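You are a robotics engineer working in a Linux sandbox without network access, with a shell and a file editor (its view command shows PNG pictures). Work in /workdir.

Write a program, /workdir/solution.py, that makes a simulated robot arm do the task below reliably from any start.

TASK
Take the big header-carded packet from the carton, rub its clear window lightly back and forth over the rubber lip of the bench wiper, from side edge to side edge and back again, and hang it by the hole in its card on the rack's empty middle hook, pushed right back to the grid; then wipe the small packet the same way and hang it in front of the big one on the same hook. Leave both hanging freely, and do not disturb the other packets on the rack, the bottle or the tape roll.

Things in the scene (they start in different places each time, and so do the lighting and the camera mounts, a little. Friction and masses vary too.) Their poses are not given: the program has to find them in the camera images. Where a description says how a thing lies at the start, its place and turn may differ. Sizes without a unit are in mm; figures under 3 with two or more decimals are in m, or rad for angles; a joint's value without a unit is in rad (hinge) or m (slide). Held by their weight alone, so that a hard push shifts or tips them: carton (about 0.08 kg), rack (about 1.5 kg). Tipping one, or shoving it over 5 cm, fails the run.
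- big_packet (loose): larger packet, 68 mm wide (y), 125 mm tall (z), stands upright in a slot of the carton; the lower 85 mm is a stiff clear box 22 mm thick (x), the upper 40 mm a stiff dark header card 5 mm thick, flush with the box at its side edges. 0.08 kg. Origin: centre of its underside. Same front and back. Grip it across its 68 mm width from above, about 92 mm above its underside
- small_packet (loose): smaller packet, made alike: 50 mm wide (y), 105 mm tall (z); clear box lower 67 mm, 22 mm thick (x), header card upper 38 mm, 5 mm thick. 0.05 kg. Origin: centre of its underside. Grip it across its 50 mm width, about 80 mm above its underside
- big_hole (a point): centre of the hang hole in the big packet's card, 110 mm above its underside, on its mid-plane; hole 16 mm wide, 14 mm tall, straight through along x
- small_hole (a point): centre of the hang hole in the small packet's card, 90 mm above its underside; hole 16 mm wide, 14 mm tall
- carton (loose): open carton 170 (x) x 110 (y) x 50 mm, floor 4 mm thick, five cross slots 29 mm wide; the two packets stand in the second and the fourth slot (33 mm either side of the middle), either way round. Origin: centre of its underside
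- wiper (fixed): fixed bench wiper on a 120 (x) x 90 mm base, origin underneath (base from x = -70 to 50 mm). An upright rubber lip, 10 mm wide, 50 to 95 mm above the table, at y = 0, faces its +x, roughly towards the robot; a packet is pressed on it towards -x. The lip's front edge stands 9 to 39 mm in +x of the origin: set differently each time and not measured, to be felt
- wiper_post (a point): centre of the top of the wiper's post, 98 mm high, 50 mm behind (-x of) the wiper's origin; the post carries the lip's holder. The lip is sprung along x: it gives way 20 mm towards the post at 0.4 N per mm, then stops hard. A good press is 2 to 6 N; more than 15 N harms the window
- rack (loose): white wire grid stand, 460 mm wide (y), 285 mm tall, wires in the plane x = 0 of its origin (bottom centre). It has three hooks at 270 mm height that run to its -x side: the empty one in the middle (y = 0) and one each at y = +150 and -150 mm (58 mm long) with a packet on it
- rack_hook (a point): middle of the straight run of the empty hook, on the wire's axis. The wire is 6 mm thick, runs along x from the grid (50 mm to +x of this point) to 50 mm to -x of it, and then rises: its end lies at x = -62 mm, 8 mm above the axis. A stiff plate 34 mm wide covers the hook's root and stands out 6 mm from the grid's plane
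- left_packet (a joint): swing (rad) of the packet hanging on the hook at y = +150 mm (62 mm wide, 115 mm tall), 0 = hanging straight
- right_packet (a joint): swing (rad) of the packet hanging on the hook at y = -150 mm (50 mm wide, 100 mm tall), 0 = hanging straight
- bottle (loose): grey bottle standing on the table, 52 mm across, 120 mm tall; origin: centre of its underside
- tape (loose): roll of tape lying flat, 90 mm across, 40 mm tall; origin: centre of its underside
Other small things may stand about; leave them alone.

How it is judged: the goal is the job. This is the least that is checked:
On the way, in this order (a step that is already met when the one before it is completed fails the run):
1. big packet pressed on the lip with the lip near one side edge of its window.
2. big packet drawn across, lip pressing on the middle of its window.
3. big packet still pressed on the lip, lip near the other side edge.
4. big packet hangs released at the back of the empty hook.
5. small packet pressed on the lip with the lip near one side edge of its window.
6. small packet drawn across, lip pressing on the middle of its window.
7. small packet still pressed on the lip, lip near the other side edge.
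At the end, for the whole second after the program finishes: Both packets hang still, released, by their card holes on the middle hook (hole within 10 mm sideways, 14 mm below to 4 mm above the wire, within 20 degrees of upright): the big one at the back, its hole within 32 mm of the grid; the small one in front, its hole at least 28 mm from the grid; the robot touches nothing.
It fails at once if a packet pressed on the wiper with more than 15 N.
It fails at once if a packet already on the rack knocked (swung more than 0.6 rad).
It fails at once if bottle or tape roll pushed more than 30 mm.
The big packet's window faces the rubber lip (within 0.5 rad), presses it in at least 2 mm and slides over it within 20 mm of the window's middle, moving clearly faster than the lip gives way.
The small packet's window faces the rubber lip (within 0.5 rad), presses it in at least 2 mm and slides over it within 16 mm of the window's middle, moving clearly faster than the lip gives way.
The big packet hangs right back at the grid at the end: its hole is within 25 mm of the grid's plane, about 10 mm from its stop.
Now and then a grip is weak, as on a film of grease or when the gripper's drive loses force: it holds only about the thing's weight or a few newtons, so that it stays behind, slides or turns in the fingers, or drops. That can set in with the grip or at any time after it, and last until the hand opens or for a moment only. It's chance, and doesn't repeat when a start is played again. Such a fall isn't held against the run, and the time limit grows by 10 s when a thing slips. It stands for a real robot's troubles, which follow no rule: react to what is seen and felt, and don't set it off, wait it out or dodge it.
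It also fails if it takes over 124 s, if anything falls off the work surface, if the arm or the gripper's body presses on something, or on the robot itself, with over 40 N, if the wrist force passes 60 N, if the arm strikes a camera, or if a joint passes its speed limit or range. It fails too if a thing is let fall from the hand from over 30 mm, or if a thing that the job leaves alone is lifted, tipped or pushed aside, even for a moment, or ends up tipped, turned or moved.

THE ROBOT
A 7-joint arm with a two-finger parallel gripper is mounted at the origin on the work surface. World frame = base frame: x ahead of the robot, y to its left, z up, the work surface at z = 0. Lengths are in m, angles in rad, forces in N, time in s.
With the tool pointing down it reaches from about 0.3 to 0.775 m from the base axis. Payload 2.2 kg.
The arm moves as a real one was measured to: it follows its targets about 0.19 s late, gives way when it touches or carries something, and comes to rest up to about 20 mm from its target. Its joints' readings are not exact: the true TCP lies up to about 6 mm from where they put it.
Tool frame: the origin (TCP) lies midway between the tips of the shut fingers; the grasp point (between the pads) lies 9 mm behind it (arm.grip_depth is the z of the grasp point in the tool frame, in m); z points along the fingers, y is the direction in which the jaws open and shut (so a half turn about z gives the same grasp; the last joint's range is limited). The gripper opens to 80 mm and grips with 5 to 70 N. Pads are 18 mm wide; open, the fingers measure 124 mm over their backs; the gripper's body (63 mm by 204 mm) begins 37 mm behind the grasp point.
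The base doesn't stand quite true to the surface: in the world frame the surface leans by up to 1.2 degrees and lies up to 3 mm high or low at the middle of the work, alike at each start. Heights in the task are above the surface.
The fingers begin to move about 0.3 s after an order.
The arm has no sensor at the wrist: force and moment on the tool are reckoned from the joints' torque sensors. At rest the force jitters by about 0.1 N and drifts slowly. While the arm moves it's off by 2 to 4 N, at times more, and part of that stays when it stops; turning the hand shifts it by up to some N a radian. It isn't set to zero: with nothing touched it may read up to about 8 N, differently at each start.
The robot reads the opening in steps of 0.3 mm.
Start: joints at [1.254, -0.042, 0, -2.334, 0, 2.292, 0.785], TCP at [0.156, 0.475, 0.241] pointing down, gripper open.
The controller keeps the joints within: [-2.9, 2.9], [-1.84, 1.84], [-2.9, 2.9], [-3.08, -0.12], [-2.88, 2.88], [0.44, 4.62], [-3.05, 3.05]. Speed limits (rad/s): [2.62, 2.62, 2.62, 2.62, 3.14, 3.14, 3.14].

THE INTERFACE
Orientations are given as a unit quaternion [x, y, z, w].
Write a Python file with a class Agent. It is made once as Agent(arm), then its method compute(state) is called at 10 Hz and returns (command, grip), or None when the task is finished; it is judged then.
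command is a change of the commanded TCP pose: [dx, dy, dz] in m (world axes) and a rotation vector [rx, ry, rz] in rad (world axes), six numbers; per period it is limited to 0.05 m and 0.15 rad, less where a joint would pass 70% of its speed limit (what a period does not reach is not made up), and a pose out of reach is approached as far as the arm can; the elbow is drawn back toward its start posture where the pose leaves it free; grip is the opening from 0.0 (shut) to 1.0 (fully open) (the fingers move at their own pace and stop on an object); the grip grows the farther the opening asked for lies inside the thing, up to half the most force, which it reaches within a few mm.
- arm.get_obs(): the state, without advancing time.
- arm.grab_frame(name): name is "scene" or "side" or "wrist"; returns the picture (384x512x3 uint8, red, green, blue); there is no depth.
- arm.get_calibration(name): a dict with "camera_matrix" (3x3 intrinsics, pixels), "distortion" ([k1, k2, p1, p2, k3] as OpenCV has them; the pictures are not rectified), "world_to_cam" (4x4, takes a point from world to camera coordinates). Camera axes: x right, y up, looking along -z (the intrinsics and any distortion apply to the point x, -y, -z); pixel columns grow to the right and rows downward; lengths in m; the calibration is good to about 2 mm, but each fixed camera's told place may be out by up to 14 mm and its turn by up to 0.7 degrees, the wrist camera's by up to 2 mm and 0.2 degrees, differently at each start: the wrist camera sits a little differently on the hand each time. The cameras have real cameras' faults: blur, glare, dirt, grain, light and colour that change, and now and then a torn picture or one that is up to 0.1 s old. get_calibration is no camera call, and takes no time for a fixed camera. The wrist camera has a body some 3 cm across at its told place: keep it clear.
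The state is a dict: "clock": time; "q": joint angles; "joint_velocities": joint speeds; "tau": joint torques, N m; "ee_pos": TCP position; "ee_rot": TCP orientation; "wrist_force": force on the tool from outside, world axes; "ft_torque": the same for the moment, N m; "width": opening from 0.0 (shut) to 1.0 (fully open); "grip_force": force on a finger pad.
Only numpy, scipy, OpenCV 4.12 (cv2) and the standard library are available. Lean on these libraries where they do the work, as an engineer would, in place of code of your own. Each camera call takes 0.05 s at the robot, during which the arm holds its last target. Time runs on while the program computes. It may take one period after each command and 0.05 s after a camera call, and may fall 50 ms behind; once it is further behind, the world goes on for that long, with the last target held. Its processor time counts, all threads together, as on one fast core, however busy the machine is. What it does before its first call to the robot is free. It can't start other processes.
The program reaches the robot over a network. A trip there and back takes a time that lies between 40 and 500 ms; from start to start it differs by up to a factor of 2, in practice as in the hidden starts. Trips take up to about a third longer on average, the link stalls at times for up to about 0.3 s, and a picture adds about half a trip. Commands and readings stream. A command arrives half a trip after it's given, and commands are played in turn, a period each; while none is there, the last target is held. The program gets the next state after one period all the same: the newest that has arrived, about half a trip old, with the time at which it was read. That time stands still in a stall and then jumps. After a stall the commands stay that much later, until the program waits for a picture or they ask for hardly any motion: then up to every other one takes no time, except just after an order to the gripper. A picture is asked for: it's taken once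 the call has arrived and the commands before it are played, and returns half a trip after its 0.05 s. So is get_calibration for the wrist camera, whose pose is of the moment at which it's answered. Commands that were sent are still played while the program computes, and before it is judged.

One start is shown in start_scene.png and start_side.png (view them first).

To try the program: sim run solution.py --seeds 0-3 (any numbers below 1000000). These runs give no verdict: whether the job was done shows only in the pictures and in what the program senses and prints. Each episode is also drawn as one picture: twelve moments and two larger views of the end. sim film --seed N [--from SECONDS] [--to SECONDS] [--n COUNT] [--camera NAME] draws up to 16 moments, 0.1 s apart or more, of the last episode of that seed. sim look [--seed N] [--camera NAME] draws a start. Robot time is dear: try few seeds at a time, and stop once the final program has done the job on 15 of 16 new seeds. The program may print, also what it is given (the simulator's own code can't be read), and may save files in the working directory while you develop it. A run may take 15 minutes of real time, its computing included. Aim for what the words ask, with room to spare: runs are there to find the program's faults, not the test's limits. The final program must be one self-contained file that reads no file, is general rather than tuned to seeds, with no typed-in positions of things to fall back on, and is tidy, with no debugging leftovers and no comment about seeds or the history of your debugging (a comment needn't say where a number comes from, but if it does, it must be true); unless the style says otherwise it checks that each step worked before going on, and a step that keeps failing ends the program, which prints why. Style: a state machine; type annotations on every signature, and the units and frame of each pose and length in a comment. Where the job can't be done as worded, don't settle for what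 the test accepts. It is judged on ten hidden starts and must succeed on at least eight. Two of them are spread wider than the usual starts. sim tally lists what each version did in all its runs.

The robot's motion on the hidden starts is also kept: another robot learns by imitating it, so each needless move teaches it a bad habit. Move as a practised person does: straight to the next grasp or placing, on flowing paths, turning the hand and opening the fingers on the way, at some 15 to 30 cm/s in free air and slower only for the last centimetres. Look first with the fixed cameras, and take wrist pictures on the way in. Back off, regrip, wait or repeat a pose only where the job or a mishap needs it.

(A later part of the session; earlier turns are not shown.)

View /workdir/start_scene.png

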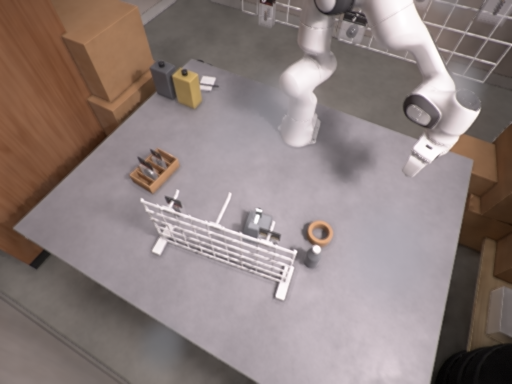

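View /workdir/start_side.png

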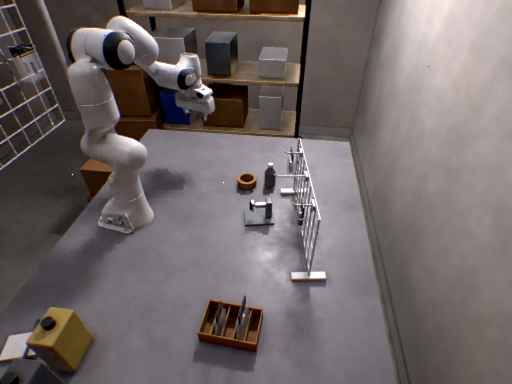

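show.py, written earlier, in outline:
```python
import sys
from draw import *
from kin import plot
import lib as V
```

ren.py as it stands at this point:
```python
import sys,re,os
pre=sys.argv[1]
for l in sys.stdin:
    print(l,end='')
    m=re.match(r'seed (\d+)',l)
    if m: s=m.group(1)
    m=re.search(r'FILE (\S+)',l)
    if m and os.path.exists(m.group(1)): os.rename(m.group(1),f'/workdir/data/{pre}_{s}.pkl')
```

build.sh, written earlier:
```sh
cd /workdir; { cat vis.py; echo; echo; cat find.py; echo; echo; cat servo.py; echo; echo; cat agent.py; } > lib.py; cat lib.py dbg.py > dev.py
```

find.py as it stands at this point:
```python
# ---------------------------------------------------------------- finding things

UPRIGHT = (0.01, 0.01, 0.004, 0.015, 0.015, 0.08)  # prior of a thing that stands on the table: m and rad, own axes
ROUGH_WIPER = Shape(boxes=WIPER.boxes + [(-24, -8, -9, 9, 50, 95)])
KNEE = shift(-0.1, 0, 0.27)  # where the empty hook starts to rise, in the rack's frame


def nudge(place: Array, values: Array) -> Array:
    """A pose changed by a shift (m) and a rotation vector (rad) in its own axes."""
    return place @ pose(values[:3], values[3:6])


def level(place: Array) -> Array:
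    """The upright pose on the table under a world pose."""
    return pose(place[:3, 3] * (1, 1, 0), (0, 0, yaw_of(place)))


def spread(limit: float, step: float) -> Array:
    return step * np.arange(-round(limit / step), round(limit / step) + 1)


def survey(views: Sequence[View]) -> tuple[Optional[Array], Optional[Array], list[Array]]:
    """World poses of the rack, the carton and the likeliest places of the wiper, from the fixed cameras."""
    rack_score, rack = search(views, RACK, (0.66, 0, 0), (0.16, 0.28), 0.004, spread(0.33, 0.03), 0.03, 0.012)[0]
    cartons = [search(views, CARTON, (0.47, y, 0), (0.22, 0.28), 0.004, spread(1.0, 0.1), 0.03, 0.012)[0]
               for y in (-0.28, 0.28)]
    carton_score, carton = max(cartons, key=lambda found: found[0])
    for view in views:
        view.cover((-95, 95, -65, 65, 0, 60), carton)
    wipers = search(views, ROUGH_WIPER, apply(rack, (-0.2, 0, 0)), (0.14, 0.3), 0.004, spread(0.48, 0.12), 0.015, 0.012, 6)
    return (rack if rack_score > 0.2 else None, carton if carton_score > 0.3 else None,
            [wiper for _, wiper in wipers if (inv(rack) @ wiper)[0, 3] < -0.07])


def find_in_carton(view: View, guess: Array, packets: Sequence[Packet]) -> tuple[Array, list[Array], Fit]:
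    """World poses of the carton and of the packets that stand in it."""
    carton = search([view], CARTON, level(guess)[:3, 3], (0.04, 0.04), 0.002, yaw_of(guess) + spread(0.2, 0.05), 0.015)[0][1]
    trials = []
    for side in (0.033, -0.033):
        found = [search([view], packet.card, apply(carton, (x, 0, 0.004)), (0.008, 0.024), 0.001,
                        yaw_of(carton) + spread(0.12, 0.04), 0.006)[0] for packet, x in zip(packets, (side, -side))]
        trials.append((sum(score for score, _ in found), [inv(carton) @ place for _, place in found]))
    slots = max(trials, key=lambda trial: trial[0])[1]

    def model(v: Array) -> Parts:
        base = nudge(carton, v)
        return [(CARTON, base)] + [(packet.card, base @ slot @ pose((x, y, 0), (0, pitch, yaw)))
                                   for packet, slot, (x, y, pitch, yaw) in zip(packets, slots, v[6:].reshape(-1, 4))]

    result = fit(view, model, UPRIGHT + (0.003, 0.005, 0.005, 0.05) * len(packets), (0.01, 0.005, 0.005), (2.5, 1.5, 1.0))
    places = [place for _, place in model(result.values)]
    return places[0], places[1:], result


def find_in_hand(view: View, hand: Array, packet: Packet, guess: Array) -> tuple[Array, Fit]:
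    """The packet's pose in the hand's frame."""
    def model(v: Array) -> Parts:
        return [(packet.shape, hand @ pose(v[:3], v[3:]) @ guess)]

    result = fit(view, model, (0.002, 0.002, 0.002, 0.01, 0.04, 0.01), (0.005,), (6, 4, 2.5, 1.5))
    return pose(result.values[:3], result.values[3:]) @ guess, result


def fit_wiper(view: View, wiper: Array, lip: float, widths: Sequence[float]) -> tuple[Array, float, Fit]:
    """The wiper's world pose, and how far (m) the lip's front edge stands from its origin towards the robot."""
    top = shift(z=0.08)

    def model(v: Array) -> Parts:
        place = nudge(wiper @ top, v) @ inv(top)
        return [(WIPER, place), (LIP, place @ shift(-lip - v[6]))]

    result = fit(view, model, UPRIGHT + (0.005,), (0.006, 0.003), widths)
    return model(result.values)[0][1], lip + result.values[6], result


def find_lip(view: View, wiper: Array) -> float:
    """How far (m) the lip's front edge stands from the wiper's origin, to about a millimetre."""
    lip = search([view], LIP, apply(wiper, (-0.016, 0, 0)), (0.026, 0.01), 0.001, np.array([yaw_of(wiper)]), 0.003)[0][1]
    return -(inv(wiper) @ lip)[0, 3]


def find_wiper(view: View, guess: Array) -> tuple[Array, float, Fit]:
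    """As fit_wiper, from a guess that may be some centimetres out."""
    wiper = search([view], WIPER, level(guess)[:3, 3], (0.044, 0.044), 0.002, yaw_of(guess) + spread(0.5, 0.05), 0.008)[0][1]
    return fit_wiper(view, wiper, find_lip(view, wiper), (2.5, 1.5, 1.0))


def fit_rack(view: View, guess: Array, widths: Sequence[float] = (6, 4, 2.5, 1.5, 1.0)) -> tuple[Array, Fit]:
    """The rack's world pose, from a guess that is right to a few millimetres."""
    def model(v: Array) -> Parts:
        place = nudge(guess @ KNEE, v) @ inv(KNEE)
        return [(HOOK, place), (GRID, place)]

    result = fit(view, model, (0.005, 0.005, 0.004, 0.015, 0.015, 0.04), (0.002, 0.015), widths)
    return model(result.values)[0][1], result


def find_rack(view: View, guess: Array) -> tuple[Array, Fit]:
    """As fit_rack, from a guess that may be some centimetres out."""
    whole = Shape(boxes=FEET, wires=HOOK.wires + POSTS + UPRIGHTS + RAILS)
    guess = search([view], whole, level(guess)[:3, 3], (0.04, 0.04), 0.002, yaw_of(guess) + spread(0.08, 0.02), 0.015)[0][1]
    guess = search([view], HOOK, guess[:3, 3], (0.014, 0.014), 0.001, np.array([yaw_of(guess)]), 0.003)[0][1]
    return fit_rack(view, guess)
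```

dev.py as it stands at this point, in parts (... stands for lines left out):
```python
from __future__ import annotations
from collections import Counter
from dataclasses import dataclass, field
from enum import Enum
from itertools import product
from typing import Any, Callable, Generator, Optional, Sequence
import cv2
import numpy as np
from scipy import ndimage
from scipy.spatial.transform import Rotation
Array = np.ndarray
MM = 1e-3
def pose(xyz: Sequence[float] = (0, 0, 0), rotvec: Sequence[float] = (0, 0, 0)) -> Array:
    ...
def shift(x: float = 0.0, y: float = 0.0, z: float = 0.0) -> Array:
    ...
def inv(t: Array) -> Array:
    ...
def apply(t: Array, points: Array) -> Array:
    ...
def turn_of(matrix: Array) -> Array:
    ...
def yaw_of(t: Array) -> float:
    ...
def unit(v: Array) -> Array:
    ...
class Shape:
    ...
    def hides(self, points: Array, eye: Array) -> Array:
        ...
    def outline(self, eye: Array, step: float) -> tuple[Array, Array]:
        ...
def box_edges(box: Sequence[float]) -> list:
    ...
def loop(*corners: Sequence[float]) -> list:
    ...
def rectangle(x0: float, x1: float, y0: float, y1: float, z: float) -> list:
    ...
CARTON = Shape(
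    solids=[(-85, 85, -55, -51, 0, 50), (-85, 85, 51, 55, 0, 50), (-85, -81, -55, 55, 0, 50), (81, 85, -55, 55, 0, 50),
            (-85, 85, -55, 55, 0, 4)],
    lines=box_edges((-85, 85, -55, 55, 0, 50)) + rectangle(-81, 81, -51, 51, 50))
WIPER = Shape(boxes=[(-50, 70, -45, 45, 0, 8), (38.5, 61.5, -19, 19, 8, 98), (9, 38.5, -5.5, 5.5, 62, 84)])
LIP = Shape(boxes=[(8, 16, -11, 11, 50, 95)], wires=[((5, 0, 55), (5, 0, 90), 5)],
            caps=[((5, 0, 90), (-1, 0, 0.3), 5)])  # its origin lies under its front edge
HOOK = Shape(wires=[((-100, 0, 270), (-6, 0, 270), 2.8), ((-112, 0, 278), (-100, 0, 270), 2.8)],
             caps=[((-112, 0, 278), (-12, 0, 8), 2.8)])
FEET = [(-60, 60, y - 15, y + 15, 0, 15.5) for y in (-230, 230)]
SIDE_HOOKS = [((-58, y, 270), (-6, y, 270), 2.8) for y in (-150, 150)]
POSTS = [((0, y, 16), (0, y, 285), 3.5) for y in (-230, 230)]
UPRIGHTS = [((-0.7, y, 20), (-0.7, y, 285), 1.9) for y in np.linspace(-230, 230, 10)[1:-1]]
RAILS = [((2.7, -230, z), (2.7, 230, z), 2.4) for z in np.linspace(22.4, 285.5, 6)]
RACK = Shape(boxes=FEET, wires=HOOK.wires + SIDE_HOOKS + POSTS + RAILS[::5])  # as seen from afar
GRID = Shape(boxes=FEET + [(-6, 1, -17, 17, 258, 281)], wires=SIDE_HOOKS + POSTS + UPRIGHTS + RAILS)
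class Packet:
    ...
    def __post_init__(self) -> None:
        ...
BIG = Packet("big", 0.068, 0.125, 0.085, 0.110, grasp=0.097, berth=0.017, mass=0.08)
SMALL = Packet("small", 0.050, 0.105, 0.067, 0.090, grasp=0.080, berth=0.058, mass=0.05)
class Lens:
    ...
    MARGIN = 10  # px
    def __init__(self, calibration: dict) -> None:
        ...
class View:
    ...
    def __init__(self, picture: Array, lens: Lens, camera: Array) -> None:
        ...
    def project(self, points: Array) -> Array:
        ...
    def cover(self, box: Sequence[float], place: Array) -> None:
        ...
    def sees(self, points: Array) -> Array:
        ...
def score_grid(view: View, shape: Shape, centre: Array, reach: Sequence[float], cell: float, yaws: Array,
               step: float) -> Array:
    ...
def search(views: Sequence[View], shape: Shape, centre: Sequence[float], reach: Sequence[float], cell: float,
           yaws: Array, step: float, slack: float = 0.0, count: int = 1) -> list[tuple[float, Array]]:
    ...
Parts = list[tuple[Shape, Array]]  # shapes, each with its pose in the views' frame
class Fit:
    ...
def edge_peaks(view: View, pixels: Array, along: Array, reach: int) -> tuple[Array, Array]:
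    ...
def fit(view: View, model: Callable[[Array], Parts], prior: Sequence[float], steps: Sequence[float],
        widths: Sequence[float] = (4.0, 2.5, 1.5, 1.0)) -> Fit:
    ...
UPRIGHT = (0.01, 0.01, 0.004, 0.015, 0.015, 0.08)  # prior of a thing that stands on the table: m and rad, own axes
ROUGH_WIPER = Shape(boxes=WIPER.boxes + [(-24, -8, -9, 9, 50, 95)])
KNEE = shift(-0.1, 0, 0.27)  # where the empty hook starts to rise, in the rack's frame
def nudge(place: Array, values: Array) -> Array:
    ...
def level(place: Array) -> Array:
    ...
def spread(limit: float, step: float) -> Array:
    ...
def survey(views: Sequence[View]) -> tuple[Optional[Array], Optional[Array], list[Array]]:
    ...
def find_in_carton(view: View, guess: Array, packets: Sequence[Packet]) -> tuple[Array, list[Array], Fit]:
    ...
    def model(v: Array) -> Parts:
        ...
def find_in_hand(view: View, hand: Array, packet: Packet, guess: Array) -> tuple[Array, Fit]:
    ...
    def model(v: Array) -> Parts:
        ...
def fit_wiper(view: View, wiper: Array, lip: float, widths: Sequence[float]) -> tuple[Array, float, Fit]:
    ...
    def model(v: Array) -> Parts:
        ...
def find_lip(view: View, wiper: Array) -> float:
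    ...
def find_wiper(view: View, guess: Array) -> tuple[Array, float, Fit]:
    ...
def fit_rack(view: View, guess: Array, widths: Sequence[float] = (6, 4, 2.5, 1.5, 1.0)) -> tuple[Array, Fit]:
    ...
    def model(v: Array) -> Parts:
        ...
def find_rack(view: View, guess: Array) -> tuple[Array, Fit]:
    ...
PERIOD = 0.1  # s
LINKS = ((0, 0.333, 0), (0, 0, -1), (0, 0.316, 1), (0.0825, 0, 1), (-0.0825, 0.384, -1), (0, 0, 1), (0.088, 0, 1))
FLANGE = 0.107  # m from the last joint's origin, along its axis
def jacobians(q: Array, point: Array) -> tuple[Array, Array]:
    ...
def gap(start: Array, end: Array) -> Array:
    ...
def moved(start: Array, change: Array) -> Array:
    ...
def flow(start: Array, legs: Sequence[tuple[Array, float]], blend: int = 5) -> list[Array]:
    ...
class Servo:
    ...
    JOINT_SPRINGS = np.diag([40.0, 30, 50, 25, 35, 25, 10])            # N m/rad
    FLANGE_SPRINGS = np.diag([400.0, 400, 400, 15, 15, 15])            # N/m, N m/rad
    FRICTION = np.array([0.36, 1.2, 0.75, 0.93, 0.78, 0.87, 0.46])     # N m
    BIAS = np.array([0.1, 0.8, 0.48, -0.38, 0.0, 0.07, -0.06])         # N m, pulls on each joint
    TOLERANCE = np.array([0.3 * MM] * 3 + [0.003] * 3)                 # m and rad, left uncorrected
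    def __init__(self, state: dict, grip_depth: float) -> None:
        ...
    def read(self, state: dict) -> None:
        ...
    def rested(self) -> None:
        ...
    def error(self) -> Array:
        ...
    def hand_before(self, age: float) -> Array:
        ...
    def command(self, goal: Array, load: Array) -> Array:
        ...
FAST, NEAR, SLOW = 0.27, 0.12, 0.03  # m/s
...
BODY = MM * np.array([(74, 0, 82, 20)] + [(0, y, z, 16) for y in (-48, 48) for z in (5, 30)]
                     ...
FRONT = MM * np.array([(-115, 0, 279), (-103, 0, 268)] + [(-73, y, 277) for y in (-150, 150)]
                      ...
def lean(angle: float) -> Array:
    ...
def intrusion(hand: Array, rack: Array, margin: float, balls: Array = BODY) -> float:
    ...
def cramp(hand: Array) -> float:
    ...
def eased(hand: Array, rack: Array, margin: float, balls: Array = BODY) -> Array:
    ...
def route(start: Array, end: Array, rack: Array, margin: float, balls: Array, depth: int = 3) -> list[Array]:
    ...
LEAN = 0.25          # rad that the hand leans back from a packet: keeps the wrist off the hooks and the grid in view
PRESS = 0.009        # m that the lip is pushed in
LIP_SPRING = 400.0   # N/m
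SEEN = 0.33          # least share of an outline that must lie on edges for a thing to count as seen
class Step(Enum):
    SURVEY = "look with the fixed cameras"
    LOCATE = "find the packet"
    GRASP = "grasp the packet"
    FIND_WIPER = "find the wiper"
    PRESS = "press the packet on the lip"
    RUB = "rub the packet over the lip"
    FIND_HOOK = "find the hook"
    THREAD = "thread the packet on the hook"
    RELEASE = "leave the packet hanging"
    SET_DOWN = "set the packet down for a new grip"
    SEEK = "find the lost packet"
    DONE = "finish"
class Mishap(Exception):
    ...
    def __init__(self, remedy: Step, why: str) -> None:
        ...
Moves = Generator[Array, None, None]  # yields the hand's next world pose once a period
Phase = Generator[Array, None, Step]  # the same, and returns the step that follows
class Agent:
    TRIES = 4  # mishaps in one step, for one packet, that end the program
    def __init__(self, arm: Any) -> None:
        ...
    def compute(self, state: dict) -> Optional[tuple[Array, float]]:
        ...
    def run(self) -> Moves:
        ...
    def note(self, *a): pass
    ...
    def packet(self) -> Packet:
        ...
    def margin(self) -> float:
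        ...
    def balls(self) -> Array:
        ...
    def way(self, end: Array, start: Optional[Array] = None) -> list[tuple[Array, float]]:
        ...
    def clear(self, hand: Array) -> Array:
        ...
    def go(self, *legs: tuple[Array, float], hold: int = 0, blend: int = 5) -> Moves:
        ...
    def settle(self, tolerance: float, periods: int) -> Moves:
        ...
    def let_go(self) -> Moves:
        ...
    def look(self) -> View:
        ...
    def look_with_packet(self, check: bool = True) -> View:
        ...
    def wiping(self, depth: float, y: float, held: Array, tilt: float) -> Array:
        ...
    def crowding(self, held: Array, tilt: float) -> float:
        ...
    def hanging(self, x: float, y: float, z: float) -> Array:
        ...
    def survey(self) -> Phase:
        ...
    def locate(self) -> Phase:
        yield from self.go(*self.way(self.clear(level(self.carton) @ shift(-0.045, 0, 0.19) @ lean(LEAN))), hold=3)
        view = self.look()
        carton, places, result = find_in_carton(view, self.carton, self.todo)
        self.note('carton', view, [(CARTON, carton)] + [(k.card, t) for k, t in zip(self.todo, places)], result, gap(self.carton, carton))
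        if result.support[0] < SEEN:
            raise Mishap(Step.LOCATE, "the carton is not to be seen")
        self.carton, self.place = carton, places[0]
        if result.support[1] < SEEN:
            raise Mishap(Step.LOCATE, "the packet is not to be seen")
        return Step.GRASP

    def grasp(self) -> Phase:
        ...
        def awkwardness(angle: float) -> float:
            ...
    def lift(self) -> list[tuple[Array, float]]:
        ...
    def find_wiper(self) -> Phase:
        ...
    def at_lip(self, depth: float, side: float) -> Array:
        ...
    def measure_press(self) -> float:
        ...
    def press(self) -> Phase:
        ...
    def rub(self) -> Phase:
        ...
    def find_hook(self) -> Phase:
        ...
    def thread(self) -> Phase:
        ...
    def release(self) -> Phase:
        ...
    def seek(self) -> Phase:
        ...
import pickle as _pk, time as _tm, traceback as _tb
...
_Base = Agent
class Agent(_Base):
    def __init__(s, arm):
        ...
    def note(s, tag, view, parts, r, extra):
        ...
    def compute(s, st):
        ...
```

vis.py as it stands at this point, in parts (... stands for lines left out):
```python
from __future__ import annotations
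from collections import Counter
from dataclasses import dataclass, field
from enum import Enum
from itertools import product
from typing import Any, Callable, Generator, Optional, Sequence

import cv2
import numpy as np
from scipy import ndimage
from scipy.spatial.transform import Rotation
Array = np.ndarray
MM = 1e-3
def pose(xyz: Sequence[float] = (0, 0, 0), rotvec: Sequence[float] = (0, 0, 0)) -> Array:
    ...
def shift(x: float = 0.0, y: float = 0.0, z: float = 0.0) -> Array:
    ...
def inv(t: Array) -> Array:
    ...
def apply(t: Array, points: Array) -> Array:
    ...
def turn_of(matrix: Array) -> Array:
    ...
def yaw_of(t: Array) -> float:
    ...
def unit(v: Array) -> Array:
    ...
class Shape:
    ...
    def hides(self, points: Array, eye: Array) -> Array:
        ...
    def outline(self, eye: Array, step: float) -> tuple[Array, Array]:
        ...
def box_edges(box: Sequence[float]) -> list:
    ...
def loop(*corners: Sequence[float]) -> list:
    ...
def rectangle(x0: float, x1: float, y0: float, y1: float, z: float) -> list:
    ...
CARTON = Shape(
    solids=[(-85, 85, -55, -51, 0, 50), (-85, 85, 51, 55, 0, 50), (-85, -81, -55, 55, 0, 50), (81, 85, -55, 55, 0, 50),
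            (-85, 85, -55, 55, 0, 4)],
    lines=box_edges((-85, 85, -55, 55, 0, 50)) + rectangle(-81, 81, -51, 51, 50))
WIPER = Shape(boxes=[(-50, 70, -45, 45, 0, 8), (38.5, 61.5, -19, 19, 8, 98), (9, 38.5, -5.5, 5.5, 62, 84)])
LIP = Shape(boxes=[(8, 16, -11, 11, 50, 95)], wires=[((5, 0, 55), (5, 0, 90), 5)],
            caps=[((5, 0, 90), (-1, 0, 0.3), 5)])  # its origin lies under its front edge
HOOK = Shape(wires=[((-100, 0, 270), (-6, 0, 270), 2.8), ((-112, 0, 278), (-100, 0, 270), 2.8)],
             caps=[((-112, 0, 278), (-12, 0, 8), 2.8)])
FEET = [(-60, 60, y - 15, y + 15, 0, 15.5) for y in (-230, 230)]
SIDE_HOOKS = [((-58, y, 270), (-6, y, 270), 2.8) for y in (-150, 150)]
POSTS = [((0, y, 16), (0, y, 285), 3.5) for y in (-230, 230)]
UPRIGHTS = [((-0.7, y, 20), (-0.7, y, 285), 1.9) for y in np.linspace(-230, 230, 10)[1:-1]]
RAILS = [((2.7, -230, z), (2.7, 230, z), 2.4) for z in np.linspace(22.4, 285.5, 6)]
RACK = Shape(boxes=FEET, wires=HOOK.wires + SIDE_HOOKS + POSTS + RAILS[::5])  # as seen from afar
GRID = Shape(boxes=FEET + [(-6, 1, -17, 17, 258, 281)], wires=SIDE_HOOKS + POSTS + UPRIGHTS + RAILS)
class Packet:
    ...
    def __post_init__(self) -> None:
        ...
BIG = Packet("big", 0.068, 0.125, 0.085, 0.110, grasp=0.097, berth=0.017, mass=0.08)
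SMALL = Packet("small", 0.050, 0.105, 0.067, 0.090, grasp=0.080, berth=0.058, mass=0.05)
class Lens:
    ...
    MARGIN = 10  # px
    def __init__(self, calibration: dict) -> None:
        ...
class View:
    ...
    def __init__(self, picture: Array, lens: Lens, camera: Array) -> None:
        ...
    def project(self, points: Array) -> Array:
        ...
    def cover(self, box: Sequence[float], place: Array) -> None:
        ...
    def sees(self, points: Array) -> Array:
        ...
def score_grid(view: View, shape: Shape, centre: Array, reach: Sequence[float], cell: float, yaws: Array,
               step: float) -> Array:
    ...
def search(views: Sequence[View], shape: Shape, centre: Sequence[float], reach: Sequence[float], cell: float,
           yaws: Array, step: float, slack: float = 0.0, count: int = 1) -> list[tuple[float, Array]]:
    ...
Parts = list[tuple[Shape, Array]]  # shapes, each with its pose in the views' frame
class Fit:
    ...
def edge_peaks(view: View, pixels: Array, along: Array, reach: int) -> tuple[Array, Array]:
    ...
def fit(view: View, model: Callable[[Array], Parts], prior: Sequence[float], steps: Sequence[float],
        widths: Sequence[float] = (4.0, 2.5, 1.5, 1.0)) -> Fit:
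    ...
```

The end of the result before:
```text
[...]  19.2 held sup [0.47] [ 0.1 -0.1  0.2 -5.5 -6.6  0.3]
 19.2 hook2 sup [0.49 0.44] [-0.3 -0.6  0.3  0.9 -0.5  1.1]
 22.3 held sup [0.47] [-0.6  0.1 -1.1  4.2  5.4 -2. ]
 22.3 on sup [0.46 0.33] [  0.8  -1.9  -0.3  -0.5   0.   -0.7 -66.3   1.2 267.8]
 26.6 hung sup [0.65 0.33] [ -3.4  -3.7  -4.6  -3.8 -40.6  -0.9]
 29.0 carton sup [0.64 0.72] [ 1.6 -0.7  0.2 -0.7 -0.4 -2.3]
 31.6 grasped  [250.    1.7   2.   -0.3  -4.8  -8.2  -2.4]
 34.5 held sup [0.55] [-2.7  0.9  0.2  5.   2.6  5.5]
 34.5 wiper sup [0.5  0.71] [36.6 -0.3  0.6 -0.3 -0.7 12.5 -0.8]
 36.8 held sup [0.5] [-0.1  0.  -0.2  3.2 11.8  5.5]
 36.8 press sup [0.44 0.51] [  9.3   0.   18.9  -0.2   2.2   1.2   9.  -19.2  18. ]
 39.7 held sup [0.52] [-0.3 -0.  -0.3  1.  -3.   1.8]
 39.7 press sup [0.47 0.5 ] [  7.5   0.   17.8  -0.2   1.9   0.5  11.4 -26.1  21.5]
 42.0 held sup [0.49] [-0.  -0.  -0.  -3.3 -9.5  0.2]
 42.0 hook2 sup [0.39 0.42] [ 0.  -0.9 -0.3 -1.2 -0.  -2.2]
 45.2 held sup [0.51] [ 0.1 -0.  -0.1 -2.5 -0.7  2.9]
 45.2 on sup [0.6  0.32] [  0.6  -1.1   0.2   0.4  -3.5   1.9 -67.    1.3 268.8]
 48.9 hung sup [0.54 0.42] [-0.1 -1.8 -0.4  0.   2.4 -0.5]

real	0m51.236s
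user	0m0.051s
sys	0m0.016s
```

```bash
cd /workdir; cat > pick.py <<'E'
from show import *
ims=[];f=float(sys.argv[1]);cols=int(sys.argv[2])
for a in sys.argv[3:]:
    name,tag,*k=a.split(':');N=[n for n in views(load(name)) if n['tag'] in tag.split(',') and 'v' in n]
    for n in ([N[int(i)] for i in k[0].split(',')] if k else N):
        im=draw(V,n['v'],n['P'],f,.008);cv2.putText(im,'%s %s %.1f'%(name,n['tag'],n['t']),(5,20),0,.6,(255,255,0),2);ims.append(im)
save(tile(ims,cols))
E
python3 pick.py 1.5 3 r_28:carton:0,1 r_5:carton:0,1 r_21:carton:0 r_6:carton:0
```

View /workdir/m.png

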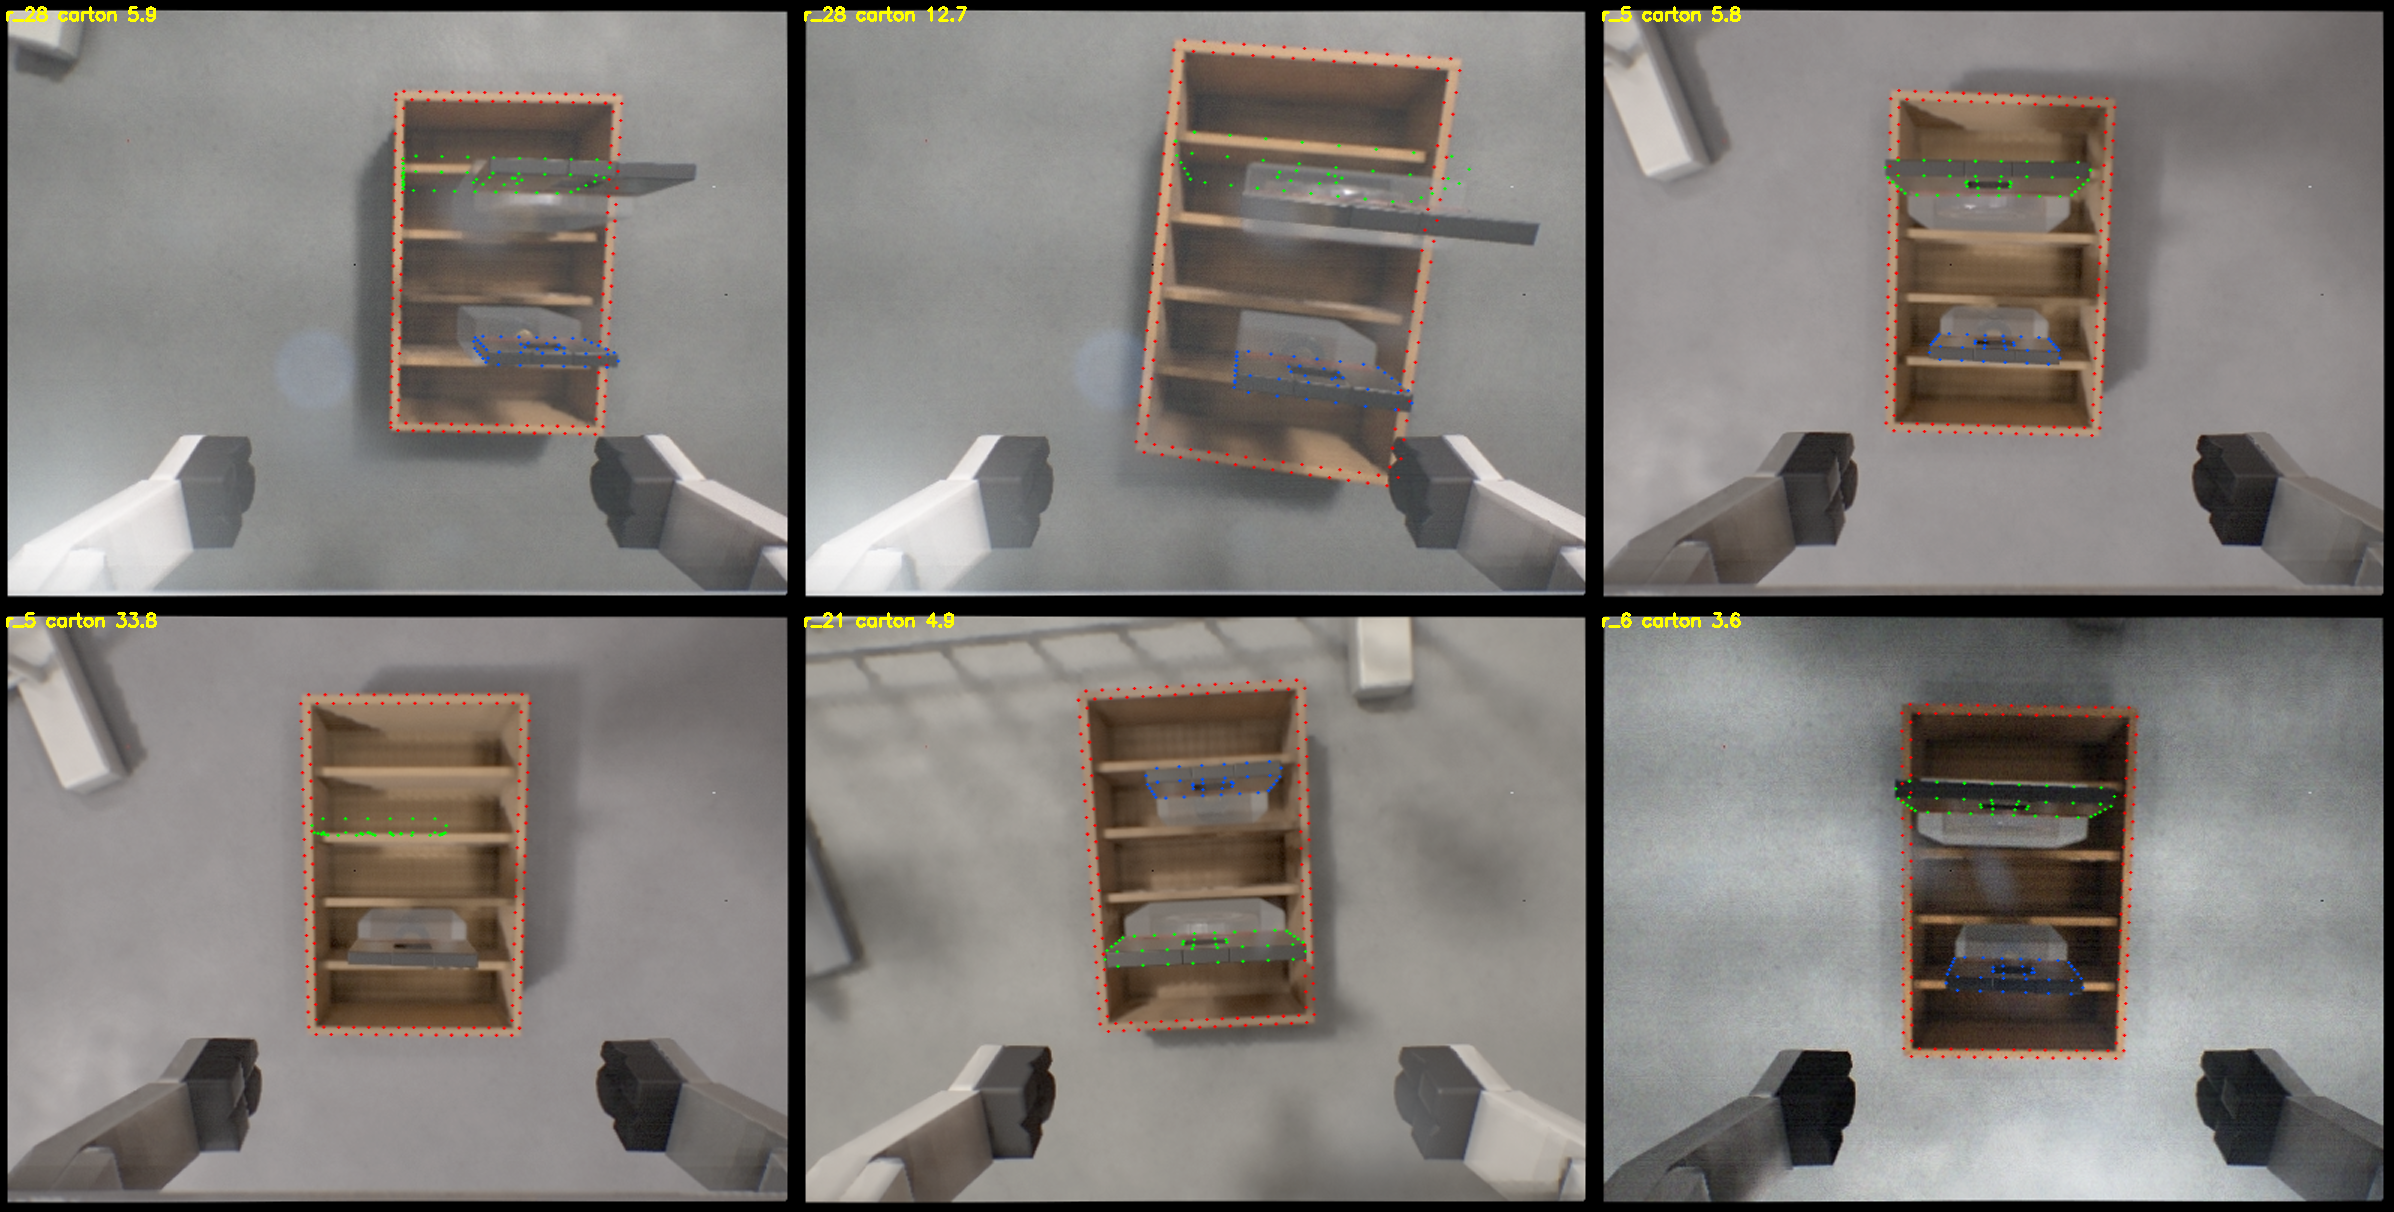

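```bash
cd /workdir; sed 's/        return Step.GRASP$/        return Step.DONE/; s/raise Mishap(Step.LOCATE, "the packet is not to be seen")/pass/' dev.py > probe2.py; sim run probe2.py --seeds 1-4,7-14 | python3 ren.py c | grep -v -e peaks -e FILE -e printed -e drawn
python3 - <<'E'
s=open('find.py').read()
a=s.index("def find_in_carton");b=s.index("def find_in_hand")
s=s[:a]+'''def unlike_carton(view: View, carton: Array) -> View:
    """The view with the carton's brown made black and all that is grey made white."""
    colour = cv2.GaussianBlur(view.picture.astype(np.float32), (0, 0), 1.0)
    brown = (colour[..., 0] - colour[..., 2]) / (colour.sum(2) + 20)
    brown = cv2.remap(brown - np.median(brown[::4, ::4]), *view.lens.maps, cv2.INTER_LINEAR)
    rim = view.project(apply(carton, [(x, y, 0.05) for x in spread(0.08, 0.008) for y in (-0.053, 0.053)]))
    full = np.median(cv2.remap(brown, rim[None].astype(np.float32), None, cv2.INTER_LINEAR))
    grey = copy(view)
    grey.image = cv2.merge([60 * np.clip(1.25 - 1.5 * brown / max(full, 0.02), 0, 1).astype(np.float32)] * 3)
    return grey


def find_in_carton(view: View, guess: Array, packets: Sequence[Packet]) -> tuple[Array, list[Array], Array]:
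    """World poses of the carton and of the packets that stand in it, and how surely (0 to 1) each was seen."""
    carton = search([view], CARTON, level(guess)[:3, 3], (0.04, 0.04), 0.002, yaw_of(guess) + spread(0.2, 0.05), 0.015)[0][1]
    carton = nudge(carton, fit(view, lambda v: [(CARTON, nudge(carton, v))], UPRIGHT, (0.01,), (2.5, 1.5, 1.0)).values)
    grey = unlike_carton(view, carton)

    def greyness(packet: Packet, place: Array) -> float:
        top = apply(place, [(0, y * packet.width, packet.height) for y in spread(0.45, 0.05)])
        return cv2.remap(grey.image, view.project(top)[None].astype(np.float32), None, cv2.INTER_LINEAR).mean() / 60

    trials = []
    for side in (0.033, -0.033):
        found = [search([view, grey], packet.shape, apply(carton, (x, 0, 0.004)), (0.007, 0.052 - packet.width / 2), 0.001,
                        yaw_of(carton) + spread(0.12, 0.04), 0.006)[0] for packet, x in zip(packets, (side, -side))]
        trials.append((sum(score * greyness(packet, place) for packet, (score, place) in zip(packets, found)),
                       [inv(carton) @ place for _, place in found]))
    slots = max(trials, key=lambda trial: trial[0])[1]

    def model(v: Array) -> Parts:
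        base = nudge(carton, v)
        return [(CARTON, base)] + [(packet.shape, base @ pose(slot[:3, 3] + (x, y, 0), (0, pitch, yaw_of(slot) + yaw)))
                                   for packet, slot, (x, y, pitch, yaw) in zip(packets, slots, v[6:].reshape(-1, 4))]

    result = fit(view, model, UPRIGHT + (0.002, 0.003, 0.005, 0.04) * len(packets), (0.01, 0.005, 0.005), (2.0, 1.5, 1.0))
    carton, *places = (place for _, place in model(result.values))
    print([round(t[0],2) for t in trials], [round(float(greyness(*a)),2) for a in zip(packets, places)], end=' ')
    return carton, places, result.support * [1.0, *(greyness(*pair) for pair in zip(packets, places))]


'''+s[b:]
open('find.py','w').write(s)
E
sed -i 's/^from dataclasses/from copy import copy\nfrom dataclasses/' vis.py; sh build.sh
cat > t_carton.py <<'E'
from show import *
import glob,time
ims=[]
for f in sorted(glob.glob('data/[cr]_*.pkl')):
    name=f[5:-4]
    for n in [n for n in views(load(name)) if n['tag']=='carton'][:2]:
        P=[V.BIG,V.SMALL][-n['n']:];t=time.time();c,pl,s=V.find_in_carton(n['v'],n['P'][0][1],P)
        print(name,'%.2f'%(time.time()-t),s.round(2),*[np.r_[(V.inv(c)@p)[:3,3]*1e3,V.yaw_of(V.inv(c)@p)*1e3].round() for p in pl])
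        im=draw(V,n['v'],[(V.CARTON,c)]+[(k.card,p) for k,p in zip(P,pl)],1,.012)[30:330,130:430];cv2.putText(im,name,(5,20),0,.6,(255,255,0),2);ims.append(im)
save(tile(ims[-48:],6))
E
python3 t_carton.py
```

View /workdir/m.png

```text
seed 1: ran (5.69 s, 0.4 s of it while the program computed)
seed 2: ran (7.01 s, 0.4 s of it while the program computed)
seed 3: ran (5.52 s, 0.39 s of it while the program computed)
seed 4: ran (7.62 s, 0.41 s of it while the program computed)
seed 7: ran (6.48 s, 0.42 s of it while the program computed)
seed 8: ran (5.43 s, 0.39 s of it while the program computed)
seed 9: ran (4.73 s, 0.41 s of it while the program computed)
seed 10: ran (5.69 s, 0.41 s of it while the program computed)
seed 11: ran (5.78 s, 0.39 s of it while the program computed)
seed 12: ran (5.11 s, 0.42 s of it while the program computed)
seed 13: ran (6.42 s, 0.4 s of it while the program computed)
seed 14: ran (4.91 s, 0.4 s of it while the program computed)
12 run
[np.float32(0.97), np.float32(0.29)] [1.0, 1.0] c_1 0.12 [0.75 0.74 0.57] [34. 14.  4. -2.] [-34.   6.   4.   0.]
[np.float32(0.42), np.float32(0.99)] [1.0, 1.0] c_10 0.12 [0.65 0.68 0.67] [-32.  -6.   4. -11.] [ 34.   1.   4. -15.]
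[np.float32(1.02), np.float32(0.51)] [1.0, 1.0] c_11 0.13 [0.74 0.66 0.61] [34. -4.  4.  6.] [-33.  12.   4. -19.]
[np.float32(1.03), np.float32(0.49)] [1.0, 1.0] c_12 0.12 [0.66 0.62 0.64] [ 34. -13.   4.  30.] [-34.   4.   4.  13.]
[np.float32(1.01), np.float32(0.46)] [1.0, 1.0] c_13 0.13 [0.66 0.62 0.53] [33.  7.  4. 24.] [-32.  -6.   4. -15.]
[np.float32(0.99), np.float32(0.44)] [1.0, 1.0] c_14 0.12 [0.72 0.52 0.59] [33.  5.  4.  5.] [-33.  -1.   4. -23.]
[np.float32(0.56), np.float32(0.72)] [1.0, 1.0] c_2 0.12 [0.67 0.61 0.47] [-34.  -3.   4.  15.] [33. -5.  4.  7.]
[np.float32(0.57), np.float32(0.99)] [1.0, 1.0] c_3 0.12 [0.71 0.67 0.57] [-34. -12.   4. -14.] [32. 12.  4. -0.]
[np.float32(0.55), np.float32(1.09)] [1.0, 1.0] c_4 0.13 [0.65 0.71 0.59] [-33.   5.   4.  11.] [33. -0.  4. -4.]
[np.float32(0.64), np.float32(0.99)] [1.0, 1.0] c_7 0.13 [0.64 0.65 0.56] [-32.  -6.   4.   5.] [ 33. -14.   4. -12.]
[np.float32(0.92), np.float32(0.45)] [1.0, 1.0] c_8 0.12 [0.69 0.64 0.65] [ 32. -14.   4.  -2.] [-33.  10.   4.  -9.]
[np.float32(0.47), np.float32(0.85)] [1.0, 1.0] c_9 0.12 [0.7  0.62 0.63] [-32.  -5.   4.  24.] [34. 12.  4. 13.]
[np.float32(0.52), np.float32(0.87)] [1.0, 1.0] r_0 0.12 [0.59 0.67 0.59] [-32.  -5.   4. -27.] [ 33. -10.   4.  18.]
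[np.float32(0.47), np.float32(0.0)] [1.0] r_0 0.07 [0.6  0.45] [ 33. -10.   4.  16.]
[np.float32(0.53), np.float32(0.96)] [1.0, 1.0] r_21 0.12 [0.69 0.66 0.55] [-33.  -1.   4.  -6.] [32. -7.  4.  8.]
[np.float32(0.5), np.float32(0.0)] [1.0] r_21 0.07 [0.74 0.58] [32. -7.  4. -2.]
[np.float32(0.57), np.float32(0.46)] [0.67, 1.0] r_28 0.13 [0.77 0.25 0.53] [ 27.  16.   4. -30.] [-34.  -8.   4.  -5.]
[np.float32(0.45), np.float32(0.44)] [0.16, 1.0] r_28 0.12 [0.75 0.05 0.56] [ 27.   6.   4. -15.] [-35.  -8.   4.   3.]
[np.float32(1.0), np.float32(0.45)] [1.0, 1.0] r_5 0.13 [0.7  0.64 0.54] [33.  5.  4. 20.] [-34.   1.   4. -16.]
[np.float32(0.0), np.float32(0.47)] [1.0] r_5 0.07 [0.66 0.62] [-34.   1.   4. -16.]
[np.float32(0.9), np.float32(0.25)] [1.0, 1.0] r_6 0.12 [0.67 0.72 0.62] [ 33.   8.   4. -19.] [-34.   3.   4. -17.]
[np.float32(0.0), np.float32(0.44)] [1.0] r_6 0.07 [0.64 0.62] [-33.   3.   4. -23.]
```

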